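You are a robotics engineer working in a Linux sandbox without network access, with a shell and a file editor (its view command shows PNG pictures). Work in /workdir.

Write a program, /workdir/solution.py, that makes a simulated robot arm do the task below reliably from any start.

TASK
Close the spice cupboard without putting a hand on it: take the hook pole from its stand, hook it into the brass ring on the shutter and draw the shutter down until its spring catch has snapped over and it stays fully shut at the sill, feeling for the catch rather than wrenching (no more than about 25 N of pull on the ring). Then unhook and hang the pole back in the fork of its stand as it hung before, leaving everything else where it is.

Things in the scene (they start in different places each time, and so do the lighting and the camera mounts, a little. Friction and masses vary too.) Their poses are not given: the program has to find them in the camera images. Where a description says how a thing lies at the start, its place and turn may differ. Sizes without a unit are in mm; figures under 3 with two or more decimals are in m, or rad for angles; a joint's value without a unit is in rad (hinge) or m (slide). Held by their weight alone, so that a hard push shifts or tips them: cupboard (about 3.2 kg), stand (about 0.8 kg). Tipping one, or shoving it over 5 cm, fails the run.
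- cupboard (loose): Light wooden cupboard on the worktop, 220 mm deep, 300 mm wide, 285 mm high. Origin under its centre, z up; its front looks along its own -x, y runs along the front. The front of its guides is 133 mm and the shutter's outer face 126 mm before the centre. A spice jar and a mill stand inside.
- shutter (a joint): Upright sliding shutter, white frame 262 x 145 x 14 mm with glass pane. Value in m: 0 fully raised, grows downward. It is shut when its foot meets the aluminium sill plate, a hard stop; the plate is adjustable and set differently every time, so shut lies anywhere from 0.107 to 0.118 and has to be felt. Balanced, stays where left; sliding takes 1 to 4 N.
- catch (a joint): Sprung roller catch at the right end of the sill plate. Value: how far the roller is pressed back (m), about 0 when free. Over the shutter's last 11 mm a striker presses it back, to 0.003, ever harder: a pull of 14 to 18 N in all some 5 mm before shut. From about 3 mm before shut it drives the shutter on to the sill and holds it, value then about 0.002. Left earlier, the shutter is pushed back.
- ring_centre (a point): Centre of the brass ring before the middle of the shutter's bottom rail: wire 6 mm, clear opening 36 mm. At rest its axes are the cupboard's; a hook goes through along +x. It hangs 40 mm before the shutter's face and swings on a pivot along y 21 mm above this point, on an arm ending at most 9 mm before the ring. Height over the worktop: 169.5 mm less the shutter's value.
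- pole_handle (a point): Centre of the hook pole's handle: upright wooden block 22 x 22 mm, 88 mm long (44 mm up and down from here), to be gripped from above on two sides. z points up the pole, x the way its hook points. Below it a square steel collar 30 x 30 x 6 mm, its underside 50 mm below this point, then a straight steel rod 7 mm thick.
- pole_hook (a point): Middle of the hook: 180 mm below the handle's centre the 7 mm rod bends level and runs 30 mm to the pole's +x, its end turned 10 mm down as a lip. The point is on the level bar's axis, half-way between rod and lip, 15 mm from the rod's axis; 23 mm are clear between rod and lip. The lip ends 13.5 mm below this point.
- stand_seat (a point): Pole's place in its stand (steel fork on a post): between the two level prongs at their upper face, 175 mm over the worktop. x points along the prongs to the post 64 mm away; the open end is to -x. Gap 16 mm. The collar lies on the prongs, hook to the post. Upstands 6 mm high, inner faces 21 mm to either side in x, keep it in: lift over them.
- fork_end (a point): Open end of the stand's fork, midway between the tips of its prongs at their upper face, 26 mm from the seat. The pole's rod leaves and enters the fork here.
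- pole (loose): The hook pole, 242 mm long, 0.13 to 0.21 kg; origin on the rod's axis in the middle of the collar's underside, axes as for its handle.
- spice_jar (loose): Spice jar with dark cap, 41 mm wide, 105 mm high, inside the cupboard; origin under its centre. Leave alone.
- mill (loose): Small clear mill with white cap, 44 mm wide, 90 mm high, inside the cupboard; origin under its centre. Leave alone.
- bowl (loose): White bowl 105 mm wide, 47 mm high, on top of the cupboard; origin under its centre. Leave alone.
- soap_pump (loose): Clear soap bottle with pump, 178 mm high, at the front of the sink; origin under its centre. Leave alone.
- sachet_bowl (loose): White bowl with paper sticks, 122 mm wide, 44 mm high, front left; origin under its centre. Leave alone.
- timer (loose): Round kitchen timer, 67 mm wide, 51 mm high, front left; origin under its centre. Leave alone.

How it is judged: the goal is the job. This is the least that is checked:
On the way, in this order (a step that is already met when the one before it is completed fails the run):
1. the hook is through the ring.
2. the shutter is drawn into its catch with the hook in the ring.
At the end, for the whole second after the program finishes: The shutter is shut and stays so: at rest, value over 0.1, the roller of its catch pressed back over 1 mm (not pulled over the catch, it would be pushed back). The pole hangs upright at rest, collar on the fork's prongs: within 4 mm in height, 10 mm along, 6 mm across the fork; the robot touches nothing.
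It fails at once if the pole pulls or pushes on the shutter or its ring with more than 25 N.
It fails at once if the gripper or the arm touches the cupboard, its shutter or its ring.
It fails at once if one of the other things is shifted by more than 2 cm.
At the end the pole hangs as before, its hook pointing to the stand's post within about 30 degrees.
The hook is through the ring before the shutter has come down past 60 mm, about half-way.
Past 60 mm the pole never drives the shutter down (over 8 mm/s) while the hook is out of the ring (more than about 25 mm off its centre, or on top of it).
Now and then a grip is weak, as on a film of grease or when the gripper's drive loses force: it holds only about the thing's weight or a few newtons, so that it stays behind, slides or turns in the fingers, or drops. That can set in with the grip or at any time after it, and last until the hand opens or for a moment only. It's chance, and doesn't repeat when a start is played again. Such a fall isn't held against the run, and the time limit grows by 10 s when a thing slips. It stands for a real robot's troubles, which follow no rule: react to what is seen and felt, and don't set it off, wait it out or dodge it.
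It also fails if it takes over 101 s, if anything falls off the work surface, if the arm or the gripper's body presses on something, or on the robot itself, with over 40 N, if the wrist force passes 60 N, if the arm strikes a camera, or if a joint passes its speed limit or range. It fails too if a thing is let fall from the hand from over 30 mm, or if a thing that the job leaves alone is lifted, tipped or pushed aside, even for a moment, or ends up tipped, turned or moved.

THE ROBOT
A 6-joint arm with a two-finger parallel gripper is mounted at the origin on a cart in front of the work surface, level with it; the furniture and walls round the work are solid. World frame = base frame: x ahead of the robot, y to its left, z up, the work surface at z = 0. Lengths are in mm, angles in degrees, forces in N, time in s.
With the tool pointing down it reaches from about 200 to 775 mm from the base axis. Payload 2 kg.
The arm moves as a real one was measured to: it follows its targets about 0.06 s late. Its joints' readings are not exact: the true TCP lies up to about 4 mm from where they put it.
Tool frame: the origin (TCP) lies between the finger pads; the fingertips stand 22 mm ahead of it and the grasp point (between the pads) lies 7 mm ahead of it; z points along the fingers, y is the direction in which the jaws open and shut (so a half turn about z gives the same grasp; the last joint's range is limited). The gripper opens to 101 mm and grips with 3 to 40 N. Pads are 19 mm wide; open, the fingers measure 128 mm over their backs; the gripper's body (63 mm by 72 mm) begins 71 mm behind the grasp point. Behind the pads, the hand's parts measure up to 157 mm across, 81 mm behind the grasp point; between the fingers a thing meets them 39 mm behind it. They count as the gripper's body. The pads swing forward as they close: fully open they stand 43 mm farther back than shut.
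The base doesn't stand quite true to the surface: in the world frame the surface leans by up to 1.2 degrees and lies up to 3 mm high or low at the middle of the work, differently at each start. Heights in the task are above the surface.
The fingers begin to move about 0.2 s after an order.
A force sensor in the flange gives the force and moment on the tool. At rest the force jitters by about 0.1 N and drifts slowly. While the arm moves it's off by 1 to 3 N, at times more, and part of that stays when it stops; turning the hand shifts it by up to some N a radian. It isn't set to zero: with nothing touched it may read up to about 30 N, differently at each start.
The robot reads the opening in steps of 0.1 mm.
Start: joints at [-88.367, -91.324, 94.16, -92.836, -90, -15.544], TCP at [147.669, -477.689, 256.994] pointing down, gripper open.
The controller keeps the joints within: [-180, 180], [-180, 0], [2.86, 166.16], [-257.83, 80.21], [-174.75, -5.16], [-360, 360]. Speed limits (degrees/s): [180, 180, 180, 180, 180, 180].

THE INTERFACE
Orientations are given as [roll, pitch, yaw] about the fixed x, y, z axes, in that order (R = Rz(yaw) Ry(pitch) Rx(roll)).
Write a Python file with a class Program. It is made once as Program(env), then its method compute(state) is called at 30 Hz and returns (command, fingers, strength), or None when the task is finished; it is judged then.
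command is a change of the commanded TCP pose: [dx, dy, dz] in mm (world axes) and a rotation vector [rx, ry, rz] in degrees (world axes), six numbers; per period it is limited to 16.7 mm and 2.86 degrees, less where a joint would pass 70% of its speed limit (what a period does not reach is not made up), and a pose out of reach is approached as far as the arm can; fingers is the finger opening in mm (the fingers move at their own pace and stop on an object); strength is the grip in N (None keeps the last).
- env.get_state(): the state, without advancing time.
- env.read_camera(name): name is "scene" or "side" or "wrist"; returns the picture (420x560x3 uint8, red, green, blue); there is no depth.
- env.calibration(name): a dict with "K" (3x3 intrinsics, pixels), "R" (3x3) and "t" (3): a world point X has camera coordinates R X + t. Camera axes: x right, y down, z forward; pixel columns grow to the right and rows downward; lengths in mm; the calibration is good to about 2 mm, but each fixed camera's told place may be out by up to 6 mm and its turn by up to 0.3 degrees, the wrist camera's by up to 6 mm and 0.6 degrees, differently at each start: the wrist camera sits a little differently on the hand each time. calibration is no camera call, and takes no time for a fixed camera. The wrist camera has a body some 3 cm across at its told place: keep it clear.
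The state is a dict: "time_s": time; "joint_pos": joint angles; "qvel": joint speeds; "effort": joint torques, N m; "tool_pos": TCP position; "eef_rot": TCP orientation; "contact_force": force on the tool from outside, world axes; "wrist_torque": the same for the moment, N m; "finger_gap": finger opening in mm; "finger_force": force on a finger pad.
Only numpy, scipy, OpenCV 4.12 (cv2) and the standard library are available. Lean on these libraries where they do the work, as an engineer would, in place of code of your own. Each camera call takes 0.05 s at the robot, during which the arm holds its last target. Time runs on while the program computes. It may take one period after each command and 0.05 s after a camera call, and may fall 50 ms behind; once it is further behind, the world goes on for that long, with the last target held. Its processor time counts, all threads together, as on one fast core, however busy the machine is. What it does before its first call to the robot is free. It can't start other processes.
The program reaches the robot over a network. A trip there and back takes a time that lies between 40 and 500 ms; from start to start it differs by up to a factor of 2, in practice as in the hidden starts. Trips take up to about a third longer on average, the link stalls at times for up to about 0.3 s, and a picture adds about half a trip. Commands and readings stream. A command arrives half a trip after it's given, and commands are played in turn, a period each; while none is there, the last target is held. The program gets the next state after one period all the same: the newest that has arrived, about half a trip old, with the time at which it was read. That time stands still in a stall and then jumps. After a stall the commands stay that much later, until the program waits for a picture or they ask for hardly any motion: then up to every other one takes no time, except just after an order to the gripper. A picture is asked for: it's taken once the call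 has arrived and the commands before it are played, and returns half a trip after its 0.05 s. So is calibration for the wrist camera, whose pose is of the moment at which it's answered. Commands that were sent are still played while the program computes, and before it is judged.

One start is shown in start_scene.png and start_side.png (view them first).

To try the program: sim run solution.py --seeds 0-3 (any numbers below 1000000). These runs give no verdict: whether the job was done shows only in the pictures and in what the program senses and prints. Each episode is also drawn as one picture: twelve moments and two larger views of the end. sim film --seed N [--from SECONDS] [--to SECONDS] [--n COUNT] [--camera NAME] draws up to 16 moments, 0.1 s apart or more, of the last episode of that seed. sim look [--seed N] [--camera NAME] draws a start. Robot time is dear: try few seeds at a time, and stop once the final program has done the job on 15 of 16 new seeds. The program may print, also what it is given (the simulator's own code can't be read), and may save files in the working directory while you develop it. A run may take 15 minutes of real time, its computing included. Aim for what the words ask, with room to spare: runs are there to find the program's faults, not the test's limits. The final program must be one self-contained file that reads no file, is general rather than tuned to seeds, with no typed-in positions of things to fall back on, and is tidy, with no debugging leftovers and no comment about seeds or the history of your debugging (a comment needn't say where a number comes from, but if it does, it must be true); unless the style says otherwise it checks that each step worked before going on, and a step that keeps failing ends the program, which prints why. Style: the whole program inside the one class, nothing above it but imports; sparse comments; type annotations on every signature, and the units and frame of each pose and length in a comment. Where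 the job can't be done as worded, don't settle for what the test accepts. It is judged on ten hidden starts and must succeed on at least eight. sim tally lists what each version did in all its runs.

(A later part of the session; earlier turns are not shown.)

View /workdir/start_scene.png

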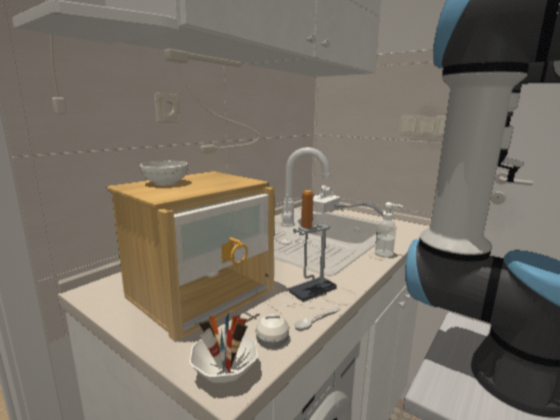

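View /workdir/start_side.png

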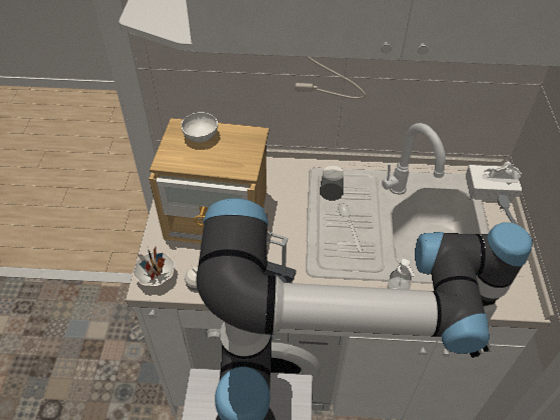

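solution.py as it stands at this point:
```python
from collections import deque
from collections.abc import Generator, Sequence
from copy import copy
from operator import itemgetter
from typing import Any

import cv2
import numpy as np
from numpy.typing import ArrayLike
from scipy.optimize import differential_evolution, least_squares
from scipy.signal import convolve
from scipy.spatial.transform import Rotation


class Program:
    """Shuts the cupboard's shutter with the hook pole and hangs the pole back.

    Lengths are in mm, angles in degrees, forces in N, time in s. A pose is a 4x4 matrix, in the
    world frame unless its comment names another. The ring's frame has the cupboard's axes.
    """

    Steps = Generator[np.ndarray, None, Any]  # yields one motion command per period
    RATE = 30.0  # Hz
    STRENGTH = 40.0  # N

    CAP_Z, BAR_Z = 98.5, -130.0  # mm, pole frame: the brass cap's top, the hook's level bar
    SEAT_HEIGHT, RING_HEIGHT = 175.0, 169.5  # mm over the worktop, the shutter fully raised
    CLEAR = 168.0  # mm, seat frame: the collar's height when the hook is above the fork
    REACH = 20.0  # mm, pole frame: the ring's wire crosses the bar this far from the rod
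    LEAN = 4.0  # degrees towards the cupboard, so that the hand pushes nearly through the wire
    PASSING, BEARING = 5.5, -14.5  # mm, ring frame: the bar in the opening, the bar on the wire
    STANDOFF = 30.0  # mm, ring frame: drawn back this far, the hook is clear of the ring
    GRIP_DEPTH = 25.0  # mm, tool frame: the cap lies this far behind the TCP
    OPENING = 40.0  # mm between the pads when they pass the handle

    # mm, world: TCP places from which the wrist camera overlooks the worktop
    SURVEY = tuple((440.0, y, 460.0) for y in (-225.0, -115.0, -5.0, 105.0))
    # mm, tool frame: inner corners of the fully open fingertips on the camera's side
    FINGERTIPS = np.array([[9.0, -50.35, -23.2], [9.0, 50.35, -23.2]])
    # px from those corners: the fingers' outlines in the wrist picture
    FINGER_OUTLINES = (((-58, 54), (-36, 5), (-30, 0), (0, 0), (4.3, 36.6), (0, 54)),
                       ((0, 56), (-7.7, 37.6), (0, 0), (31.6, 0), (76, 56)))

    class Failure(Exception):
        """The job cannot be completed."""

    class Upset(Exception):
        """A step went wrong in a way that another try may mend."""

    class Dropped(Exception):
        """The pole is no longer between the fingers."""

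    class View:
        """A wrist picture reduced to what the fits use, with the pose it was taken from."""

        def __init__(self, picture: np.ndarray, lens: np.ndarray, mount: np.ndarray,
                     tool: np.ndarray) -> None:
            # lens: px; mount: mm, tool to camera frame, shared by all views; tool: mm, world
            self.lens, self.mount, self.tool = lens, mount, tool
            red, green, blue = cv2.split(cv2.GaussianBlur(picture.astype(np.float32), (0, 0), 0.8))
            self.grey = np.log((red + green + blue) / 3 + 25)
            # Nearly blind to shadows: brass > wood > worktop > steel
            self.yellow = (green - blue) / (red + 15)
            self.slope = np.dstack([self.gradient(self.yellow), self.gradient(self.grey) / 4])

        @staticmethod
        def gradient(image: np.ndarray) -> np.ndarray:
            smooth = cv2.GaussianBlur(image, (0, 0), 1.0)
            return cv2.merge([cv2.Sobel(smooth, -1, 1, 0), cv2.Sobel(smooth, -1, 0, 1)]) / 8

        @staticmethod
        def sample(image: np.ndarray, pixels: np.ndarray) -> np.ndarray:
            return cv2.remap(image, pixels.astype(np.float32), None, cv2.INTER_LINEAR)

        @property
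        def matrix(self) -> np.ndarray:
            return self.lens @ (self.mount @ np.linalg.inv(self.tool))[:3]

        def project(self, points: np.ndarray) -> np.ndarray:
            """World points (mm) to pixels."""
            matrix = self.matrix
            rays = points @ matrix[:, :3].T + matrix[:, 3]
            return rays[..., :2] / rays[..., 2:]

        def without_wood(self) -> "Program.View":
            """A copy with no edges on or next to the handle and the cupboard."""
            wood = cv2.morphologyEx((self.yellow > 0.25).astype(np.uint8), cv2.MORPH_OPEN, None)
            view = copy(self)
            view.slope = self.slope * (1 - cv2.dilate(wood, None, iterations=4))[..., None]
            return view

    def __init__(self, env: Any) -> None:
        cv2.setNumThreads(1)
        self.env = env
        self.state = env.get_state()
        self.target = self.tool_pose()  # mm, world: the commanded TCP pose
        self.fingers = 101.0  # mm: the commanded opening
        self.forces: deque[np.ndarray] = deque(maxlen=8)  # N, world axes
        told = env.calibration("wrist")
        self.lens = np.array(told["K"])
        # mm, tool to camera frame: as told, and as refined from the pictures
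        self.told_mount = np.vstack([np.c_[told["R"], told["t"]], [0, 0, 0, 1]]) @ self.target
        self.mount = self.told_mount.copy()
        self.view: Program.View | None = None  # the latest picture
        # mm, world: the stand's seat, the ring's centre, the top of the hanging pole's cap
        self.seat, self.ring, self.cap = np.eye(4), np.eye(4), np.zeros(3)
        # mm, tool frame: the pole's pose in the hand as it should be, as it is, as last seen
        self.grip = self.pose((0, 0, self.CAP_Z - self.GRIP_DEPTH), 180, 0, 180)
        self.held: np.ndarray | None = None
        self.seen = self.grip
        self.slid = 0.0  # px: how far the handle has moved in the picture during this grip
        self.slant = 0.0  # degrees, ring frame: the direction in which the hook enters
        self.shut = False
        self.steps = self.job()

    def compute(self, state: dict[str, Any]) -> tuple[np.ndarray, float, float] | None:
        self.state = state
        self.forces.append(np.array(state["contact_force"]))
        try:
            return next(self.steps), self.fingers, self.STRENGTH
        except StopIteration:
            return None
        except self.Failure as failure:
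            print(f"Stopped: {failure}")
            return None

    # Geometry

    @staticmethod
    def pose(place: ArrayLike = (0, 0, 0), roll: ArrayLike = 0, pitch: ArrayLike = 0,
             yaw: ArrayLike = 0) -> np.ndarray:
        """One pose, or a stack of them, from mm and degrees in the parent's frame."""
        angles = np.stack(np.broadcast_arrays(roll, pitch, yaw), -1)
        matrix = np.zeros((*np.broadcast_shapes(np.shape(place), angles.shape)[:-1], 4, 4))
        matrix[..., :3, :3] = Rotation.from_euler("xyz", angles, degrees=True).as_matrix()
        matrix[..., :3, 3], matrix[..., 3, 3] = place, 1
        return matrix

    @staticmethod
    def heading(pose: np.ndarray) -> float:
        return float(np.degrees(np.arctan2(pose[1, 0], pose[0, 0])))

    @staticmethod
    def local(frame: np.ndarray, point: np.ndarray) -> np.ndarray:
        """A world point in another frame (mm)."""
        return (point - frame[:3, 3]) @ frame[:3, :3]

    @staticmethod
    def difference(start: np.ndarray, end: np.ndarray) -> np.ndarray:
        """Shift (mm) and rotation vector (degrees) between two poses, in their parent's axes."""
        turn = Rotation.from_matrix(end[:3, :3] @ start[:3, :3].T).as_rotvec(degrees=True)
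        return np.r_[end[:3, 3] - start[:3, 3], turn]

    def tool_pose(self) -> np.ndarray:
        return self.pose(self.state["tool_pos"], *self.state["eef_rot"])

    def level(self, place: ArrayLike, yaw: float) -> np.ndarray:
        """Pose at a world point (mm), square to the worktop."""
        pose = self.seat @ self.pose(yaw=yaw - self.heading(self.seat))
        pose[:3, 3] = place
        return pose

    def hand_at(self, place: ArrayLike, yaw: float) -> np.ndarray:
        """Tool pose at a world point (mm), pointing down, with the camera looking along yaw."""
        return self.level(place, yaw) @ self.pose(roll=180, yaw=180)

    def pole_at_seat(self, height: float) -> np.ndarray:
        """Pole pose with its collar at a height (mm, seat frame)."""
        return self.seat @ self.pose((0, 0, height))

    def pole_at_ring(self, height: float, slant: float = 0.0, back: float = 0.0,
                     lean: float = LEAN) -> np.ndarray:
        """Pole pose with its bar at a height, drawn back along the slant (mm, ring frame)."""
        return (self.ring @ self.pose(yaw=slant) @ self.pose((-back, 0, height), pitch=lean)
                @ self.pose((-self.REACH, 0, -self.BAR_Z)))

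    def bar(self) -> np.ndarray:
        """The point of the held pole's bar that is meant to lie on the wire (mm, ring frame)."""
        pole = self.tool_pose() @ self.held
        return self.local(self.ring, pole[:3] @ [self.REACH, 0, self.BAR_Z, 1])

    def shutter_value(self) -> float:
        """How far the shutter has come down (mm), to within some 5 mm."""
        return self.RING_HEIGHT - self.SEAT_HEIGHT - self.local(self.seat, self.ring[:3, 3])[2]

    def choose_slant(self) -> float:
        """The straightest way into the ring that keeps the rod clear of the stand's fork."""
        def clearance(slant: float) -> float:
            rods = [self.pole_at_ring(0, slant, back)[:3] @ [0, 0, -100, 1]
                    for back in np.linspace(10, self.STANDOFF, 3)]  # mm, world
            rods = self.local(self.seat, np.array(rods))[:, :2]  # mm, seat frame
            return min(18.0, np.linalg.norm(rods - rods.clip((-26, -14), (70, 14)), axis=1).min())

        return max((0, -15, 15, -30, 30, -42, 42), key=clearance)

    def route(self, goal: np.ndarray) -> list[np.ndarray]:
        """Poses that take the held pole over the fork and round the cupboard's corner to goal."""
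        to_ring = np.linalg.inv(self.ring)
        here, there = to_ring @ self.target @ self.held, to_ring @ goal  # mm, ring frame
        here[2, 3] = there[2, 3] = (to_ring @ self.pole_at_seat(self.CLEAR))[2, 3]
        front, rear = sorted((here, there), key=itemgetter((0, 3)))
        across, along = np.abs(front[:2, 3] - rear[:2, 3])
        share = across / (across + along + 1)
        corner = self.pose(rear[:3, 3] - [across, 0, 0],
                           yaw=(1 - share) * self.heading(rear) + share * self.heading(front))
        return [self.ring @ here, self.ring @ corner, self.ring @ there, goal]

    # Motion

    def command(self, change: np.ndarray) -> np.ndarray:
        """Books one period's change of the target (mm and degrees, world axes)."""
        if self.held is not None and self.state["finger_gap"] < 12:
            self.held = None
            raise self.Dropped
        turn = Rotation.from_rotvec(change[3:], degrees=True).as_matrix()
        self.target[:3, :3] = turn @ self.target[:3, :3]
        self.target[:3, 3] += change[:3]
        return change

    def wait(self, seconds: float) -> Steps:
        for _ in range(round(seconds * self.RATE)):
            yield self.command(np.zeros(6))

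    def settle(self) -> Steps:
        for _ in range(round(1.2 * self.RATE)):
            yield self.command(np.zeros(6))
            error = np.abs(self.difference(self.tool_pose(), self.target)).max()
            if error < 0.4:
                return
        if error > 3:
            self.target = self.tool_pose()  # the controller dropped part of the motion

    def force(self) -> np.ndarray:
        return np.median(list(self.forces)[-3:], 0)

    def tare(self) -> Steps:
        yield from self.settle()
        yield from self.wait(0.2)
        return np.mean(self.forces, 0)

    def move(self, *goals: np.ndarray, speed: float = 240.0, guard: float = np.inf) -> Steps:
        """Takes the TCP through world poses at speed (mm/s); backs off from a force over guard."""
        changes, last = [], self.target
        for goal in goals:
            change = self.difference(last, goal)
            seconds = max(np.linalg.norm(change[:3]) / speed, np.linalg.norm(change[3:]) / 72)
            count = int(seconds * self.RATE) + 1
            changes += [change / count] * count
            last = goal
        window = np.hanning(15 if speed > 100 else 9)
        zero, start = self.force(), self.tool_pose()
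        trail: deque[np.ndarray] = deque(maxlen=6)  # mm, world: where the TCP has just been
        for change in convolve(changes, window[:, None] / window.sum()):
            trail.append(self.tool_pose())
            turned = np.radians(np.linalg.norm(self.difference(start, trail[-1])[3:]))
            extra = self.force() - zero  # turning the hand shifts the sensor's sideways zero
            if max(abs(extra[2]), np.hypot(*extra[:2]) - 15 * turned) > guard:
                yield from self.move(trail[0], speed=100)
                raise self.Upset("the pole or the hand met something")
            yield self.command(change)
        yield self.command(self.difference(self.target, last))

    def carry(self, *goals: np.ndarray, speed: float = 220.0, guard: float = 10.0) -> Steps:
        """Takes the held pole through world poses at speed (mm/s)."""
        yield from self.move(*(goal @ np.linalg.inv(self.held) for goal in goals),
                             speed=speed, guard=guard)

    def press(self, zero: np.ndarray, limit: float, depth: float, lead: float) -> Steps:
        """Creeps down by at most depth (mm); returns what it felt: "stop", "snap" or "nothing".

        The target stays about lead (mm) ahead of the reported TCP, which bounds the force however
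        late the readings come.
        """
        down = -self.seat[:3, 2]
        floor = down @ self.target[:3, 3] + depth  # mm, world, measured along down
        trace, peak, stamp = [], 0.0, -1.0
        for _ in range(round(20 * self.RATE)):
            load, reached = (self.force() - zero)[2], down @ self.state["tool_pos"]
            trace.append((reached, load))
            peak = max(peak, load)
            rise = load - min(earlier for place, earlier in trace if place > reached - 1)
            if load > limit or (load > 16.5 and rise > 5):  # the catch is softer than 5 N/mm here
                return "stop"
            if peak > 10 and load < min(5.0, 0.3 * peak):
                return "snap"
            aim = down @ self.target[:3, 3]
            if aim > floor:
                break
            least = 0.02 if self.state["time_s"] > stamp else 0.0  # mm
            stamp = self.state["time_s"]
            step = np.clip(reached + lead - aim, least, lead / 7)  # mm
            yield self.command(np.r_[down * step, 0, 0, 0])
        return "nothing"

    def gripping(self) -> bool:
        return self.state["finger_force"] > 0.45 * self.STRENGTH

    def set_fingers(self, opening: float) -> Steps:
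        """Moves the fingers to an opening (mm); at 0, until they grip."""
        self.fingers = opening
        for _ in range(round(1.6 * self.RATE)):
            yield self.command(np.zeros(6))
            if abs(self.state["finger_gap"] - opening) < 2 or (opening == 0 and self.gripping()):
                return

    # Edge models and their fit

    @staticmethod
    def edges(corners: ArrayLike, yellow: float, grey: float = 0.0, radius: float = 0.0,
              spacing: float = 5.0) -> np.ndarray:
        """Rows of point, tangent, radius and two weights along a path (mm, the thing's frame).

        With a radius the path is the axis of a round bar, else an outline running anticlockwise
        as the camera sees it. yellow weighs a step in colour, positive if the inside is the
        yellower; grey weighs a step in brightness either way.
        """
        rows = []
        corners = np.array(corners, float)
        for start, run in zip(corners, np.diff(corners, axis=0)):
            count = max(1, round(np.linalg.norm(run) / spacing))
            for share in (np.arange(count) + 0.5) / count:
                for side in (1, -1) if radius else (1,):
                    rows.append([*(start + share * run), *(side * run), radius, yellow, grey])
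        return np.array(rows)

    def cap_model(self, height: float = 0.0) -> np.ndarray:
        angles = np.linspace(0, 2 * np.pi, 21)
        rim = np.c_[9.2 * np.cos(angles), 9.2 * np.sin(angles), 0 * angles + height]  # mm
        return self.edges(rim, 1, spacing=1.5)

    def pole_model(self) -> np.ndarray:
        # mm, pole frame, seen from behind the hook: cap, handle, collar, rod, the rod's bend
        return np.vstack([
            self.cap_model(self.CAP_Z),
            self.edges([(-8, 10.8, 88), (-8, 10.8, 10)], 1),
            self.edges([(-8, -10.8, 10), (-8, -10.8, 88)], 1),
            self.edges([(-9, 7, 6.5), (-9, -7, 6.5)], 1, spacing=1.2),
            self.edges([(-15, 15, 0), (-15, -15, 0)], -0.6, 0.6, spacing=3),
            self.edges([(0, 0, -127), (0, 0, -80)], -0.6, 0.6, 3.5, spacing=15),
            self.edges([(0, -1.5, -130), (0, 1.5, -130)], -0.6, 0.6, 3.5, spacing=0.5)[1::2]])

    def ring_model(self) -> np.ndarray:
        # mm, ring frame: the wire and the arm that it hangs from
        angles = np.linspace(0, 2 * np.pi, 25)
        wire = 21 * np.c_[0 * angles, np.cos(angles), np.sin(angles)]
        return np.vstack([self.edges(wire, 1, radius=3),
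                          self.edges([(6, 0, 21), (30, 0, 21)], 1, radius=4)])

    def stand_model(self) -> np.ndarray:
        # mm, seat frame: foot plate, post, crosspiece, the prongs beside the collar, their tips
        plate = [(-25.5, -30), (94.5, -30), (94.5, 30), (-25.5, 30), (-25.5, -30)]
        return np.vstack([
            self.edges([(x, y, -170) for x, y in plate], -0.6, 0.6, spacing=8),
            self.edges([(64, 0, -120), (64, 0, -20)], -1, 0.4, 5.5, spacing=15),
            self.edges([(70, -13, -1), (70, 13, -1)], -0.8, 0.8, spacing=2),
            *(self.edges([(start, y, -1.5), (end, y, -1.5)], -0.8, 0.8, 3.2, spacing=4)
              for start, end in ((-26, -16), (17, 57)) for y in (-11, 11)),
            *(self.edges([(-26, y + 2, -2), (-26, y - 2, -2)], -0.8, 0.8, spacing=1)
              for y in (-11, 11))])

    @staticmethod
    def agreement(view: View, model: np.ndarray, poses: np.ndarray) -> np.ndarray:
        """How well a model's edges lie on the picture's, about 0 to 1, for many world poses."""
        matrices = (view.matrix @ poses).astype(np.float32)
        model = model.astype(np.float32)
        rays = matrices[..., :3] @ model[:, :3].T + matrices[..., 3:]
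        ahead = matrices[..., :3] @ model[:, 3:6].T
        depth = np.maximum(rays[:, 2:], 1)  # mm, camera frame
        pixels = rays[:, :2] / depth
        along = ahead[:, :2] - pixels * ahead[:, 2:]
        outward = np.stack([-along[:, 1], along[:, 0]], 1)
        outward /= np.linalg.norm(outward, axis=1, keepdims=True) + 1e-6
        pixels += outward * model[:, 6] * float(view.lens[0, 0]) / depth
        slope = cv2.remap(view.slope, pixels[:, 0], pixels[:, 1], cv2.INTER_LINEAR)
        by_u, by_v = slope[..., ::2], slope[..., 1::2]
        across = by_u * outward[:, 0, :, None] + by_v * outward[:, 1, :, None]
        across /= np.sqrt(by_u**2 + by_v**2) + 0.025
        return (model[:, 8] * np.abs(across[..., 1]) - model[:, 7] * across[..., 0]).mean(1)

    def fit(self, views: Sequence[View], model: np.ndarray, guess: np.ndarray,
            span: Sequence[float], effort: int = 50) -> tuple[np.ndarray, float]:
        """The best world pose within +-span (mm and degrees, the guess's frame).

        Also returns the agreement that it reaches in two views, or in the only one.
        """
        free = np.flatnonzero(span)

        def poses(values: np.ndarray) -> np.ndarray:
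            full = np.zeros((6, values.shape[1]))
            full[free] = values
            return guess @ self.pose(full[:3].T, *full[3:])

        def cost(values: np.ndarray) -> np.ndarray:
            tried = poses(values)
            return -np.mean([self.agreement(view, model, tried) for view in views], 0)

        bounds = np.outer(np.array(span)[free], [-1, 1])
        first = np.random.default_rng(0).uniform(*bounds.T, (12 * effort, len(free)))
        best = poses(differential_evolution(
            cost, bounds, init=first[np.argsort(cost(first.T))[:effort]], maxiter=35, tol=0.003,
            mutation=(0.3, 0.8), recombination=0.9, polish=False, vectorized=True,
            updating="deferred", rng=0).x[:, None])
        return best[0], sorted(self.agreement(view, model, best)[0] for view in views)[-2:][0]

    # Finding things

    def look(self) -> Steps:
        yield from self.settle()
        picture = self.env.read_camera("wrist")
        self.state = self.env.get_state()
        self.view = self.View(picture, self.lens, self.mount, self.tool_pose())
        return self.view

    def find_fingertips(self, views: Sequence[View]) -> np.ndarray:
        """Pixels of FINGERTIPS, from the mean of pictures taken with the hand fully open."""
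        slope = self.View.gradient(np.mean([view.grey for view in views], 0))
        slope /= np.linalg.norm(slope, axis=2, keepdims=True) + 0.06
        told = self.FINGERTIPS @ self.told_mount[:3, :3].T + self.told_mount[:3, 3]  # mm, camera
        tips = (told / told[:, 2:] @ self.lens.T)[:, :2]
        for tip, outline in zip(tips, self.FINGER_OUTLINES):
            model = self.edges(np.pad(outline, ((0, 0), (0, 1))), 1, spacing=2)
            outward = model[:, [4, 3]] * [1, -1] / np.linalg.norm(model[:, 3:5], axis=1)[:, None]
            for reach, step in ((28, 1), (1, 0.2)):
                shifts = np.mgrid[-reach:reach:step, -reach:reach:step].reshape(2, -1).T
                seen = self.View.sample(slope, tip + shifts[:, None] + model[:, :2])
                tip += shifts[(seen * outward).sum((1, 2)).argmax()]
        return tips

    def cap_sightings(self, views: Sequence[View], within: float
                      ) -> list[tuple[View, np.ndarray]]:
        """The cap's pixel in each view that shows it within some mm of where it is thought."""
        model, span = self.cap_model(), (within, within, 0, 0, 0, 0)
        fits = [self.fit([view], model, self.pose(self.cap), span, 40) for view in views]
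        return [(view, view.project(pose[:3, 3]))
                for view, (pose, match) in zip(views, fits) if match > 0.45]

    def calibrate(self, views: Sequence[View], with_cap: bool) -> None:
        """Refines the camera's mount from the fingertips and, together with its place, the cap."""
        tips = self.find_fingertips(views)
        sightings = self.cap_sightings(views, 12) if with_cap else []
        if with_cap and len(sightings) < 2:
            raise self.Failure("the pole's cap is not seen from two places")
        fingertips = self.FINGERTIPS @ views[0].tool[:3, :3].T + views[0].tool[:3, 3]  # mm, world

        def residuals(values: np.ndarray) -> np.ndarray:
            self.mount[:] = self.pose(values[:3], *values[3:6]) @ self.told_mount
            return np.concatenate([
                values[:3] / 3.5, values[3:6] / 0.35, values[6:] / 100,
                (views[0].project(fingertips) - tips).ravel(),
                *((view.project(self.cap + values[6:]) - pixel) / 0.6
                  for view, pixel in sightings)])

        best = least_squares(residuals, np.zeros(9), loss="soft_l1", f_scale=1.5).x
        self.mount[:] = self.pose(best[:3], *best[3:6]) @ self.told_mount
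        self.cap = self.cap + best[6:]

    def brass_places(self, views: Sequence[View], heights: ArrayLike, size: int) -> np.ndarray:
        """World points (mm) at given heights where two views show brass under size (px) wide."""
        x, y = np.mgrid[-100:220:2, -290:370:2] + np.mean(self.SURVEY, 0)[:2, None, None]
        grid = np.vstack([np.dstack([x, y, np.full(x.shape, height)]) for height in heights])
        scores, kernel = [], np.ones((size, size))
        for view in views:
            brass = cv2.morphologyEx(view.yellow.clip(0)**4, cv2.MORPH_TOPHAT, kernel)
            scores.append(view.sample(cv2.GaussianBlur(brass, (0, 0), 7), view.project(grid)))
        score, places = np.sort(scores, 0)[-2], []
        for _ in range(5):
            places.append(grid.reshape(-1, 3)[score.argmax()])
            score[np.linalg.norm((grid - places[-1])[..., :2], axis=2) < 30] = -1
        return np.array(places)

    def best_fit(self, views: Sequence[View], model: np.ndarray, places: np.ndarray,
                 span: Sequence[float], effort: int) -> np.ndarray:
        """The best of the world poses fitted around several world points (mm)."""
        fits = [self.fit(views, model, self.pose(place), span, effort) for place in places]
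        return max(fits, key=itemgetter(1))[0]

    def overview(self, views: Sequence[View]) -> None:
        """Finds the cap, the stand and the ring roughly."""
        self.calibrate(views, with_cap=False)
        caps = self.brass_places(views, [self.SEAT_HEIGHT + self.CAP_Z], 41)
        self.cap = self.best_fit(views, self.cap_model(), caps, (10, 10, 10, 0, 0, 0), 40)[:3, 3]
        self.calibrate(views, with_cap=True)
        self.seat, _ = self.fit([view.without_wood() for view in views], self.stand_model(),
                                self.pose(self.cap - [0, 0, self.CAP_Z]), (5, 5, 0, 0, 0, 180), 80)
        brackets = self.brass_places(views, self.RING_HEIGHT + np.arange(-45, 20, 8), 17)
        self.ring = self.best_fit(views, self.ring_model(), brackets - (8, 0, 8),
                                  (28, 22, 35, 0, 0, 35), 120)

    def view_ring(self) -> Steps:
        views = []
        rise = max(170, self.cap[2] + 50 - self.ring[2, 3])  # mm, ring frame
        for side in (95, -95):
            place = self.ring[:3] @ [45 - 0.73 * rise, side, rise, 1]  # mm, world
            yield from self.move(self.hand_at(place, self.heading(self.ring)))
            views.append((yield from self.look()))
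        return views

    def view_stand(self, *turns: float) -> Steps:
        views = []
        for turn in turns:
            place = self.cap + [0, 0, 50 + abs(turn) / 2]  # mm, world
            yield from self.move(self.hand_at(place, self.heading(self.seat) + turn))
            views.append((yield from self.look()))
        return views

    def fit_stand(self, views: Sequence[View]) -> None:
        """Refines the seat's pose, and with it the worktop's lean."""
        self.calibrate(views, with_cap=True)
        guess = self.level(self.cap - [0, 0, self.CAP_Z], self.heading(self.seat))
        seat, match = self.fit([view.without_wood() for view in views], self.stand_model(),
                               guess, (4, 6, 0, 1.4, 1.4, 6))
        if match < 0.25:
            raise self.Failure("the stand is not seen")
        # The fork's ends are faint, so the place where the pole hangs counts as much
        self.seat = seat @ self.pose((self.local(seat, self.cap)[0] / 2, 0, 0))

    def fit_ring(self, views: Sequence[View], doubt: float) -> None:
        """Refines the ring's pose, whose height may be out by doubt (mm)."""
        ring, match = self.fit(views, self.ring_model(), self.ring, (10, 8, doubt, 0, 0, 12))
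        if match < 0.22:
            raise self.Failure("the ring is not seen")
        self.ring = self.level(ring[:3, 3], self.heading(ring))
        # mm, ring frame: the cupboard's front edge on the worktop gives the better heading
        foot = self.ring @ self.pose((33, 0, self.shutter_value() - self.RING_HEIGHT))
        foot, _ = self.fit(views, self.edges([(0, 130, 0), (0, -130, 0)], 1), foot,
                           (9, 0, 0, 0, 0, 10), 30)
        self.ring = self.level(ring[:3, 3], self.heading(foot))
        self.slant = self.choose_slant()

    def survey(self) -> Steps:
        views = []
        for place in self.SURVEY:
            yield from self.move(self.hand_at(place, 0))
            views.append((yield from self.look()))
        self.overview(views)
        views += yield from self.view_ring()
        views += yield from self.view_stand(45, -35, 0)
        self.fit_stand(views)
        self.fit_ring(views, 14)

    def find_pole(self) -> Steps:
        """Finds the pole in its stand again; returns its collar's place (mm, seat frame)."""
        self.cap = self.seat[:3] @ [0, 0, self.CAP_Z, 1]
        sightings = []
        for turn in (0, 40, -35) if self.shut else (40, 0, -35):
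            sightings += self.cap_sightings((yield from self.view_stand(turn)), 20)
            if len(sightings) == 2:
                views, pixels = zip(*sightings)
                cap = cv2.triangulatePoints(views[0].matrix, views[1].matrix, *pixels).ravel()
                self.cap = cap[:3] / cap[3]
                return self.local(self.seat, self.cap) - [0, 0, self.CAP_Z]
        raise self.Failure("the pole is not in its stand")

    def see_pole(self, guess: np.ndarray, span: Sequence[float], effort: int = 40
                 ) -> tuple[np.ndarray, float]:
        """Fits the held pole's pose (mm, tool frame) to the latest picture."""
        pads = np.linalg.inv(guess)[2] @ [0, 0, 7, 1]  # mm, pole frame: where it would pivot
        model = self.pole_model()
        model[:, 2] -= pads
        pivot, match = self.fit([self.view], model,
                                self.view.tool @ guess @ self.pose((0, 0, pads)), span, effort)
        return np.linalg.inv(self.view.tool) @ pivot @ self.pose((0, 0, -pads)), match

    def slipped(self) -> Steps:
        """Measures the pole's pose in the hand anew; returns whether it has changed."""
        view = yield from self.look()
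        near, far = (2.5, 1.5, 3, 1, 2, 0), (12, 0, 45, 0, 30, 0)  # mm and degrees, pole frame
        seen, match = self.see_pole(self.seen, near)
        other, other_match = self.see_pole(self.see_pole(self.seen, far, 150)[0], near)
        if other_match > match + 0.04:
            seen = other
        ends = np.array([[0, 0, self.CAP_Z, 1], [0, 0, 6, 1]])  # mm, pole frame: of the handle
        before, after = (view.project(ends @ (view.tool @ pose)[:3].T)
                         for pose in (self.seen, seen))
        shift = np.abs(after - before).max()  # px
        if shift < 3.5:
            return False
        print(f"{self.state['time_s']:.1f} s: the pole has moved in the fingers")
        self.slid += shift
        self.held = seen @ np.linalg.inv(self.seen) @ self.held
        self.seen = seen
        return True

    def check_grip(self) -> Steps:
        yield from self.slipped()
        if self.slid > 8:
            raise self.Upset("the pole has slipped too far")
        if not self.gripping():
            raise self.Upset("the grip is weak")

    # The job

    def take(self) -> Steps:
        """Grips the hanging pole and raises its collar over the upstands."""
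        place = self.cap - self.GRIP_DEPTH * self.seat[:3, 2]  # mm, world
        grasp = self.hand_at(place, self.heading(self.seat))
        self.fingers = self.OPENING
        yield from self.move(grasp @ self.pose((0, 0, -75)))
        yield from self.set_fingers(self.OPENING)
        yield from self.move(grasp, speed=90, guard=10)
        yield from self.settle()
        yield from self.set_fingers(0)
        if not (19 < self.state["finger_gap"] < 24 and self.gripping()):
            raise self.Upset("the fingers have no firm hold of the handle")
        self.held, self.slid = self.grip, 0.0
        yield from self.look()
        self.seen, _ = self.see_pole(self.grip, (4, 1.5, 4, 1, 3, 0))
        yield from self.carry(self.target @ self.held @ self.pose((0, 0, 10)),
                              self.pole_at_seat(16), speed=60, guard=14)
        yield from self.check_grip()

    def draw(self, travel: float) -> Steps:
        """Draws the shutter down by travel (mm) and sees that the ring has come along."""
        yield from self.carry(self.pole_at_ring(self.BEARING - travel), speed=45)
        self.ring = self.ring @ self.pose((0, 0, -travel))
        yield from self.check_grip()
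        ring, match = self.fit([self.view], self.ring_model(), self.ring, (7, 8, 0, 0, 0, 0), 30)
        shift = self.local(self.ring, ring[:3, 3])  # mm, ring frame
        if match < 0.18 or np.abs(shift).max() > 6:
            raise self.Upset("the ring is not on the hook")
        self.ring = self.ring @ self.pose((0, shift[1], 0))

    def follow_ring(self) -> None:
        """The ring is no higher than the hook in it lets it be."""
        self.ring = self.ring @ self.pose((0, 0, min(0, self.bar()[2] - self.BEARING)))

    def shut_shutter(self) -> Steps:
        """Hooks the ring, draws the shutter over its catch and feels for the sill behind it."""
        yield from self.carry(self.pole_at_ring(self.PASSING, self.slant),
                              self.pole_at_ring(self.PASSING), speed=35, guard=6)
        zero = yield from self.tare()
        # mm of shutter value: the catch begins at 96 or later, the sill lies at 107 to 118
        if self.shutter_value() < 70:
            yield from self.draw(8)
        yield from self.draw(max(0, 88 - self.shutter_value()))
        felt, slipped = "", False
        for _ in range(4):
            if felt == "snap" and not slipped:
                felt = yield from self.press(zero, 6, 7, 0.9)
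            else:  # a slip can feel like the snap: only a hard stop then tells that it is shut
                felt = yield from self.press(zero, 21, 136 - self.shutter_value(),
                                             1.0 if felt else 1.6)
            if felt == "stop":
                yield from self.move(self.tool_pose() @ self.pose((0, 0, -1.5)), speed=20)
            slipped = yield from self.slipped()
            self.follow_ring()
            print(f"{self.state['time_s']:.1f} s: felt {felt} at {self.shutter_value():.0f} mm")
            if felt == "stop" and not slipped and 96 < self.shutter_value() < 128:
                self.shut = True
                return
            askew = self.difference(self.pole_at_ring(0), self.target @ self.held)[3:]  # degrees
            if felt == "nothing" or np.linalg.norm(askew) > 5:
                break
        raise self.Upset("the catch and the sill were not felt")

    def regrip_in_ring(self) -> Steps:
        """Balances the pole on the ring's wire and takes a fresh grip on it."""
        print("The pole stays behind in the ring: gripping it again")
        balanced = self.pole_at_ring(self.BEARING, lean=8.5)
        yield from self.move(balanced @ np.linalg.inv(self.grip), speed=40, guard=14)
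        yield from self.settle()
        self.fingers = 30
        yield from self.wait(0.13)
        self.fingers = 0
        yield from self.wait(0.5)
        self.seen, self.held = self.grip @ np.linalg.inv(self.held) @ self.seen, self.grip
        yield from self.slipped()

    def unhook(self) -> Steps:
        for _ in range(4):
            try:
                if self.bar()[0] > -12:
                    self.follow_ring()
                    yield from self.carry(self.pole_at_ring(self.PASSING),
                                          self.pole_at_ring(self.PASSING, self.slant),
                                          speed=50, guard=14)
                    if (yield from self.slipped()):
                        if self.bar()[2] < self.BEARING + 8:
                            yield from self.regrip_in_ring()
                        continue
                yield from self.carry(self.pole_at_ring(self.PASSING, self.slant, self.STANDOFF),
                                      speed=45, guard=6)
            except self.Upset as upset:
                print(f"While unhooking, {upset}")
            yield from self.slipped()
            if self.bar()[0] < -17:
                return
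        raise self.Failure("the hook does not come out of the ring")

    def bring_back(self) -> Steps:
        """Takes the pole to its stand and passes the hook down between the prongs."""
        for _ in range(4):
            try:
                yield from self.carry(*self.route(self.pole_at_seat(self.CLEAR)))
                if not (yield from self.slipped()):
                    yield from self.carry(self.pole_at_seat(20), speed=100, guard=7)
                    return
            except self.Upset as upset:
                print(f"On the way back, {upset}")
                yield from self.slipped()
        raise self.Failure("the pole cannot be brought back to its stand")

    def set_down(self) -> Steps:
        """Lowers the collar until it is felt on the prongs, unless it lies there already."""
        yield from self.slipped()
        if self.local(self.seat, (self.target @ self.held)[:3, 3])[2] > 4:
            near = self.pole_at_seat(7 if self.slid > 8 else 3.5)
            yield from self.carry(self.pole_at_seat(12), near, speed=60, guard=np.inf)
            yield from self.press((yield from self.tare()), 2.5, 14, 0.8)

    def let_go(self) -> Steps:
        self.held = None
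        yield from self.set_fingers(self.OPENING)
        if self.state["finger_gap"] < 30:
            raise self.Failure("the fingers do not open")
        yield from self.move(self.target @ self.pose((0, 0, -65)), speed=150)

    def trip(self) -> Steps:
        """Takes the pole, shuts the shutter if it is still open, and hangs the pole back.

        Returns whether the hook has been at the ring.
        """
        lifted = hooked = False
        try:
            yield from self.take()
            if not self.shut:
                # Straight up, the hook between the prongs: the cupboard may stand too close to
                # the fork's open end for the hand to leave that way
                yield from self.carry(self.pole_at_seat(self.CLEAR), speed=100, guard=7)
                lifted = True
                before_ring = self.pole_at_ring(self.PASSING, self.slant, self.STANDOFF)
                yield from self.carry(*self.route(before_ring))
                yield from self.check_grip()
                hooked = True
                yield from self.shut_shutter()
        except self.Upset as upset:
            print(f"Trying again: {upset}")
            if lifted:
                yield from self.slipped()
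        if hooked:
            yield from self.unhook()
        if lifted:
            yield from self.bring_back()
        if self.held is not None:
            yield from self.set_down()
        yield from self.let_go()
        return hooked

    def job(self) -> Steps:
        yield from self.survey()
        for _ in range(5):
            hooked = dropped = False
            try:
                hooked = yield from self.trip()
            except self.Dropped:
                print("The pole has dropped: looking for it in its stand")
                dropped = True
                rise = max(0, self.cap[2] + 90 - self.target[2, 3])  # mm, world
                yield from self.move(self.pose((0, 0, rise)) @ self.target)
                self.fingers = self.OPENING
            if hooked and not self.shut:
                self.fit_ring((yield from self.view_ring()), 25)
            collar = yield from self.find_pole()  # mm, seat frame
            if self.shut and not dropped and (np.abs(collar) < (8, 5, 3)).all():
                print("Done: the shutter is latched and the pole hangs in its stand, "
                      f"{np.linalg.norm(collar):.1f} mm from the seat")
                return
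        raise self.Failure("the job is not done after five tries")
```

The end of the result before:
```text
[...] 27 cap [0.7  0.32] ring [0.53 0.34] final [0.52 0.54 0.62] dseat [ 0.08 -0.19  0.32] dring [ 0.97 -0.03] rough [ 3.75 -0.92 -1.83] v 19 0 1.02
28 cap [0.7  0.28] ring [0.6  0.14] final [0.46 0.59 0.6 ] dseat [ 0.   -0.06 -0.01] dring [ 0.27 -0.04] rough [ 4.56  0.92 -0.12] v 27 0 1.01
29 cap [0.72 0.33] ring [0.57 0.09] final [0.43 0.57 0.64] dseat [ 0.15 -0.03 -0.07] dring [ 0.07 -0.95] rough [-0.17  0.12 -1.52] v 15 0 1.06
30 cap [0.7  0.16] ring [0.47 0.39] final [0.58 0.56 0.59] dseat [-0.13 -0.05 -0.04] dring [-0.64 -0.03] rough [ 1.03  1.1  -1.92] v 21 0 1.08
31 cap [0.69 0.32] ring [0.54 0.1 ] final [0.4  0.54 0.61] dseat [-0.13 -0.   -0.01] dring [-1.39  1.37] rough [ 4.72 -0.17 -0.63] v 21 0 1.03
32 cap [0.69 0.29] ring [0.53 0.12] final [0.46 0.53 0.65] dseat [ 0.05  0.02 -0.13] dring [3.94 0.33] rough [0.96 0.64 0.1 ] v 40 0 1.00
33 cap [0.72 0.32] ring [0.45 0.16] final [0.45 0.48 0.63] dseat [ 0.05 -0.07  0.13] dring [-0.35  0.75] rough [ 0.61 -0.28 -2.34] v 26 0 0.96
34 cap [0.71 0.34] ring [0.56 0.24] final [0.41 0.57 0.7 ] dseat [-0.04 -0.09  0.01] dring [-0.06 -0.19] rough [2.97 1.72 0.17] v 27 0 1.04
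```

```bash
cd /workdir; python3 - <<'E'
s=open('solution.py').read()
s=s.replace('''        """Draws the shutter down by travel (mm) and sees that the ring has come along."""
''','''        """Draws the shutter down by travel (mm) and sees that the ring has come along.

        A negative travel leaves the bar that far above the wire.
        """
''')
s=s.replace("self.ring = self.ring @ self.pose((0, 0, -travel))","self.ring = self.ring @ self.pose((0, 0, -max(0, travel)))")
s=s.replace("self.draw(max(0, 88 - self.shutter_value()))","self.draw(max(-7, 88 - self.shutter_value()))")
s=s.replace('''                felt = yield from self.press(zero, 21, 136 - self.shutter_value(),
                                             1.0 if felt else 1.6)
''','''                value = self.shutter_value()
                felt = yield from self.press(zero, 21, 136 - value, 1.6 if value < 100 else 1.0)
''')
open('solution.py','w').write(s)
E
sim run solution.py --seeds 1000-1003 | tee f1.txt
```

```text
seed 1000: ran (49.65 s, 1.49 s of it while the program computed)
  peaks (forces smoothed over 0.04 s; joint_speed as a share of its limit): {'wrist_N': 11.85, 'joint_speed': 0.47}
  printed:
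    33.9 s: felt snap at 115 mm
    35.3 s: felt stop at 115 mm
    Done: the shutter is latched and the pole hangs in its stand, 1.0 mm from the seat
seed 1001: ran (68.33 s, 1.68 s of it while the program computed)
  peaks (forces smoothed over 0.04 s; joint_speed as a share of its limit): {'wrist_N': 11.61, 'joint_speed': 0.47}
  printed:
    23.6 s: the pole has moved in the fingers
    Trying again: the pole has slipped too far
    52.3 s: felt snap at 110 mm
    53.6 s: felt stop at 110 mm
    Done: the shutter is latched and the pole hangs in its stand, 0.8 mm from the seat
seed 1002: ran (50.48 s, 1.45 s of it while the program computed)
  peaks (forces smoothed over 0.04 s; joint_speed as a share of its limit): {'wrist_N': 11.26, 'joint_speed': 0.47}
  printed:
    33.5 s: felt snap at 109 mm
    35.0 s: felt stop at 109 mm
    Done: the shutter is latched and the pole hangs in its stand, 0.7 mm from the seat
seed 1003: ran (51.46 s, 1.34 s of it while the program computed)
  peaks (forces smoothed over 0.04 s; joint_speed as a share of its limit): {'wrist_N': 11.64, 'joint_speed': 0.47}
  printed:
    34.7 s: felt snap at 107 mm
    36.2 s: felt stop at 107 mm
    Done: the shutter is latched and the pole hangs in its stand, 0.7 mm from the seat
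seed 1000 drawn, picture: /workdir/pics/film_43_1000.png
seed 1001 drawn, picture: /workdir/pics/film_43_1001.png
seed 1002 drawn, picture: /workdir/pics/film_43_1002.png
seed 1003 drawn, picture: /workdir/pics/film_43_1003.png
4 run
```

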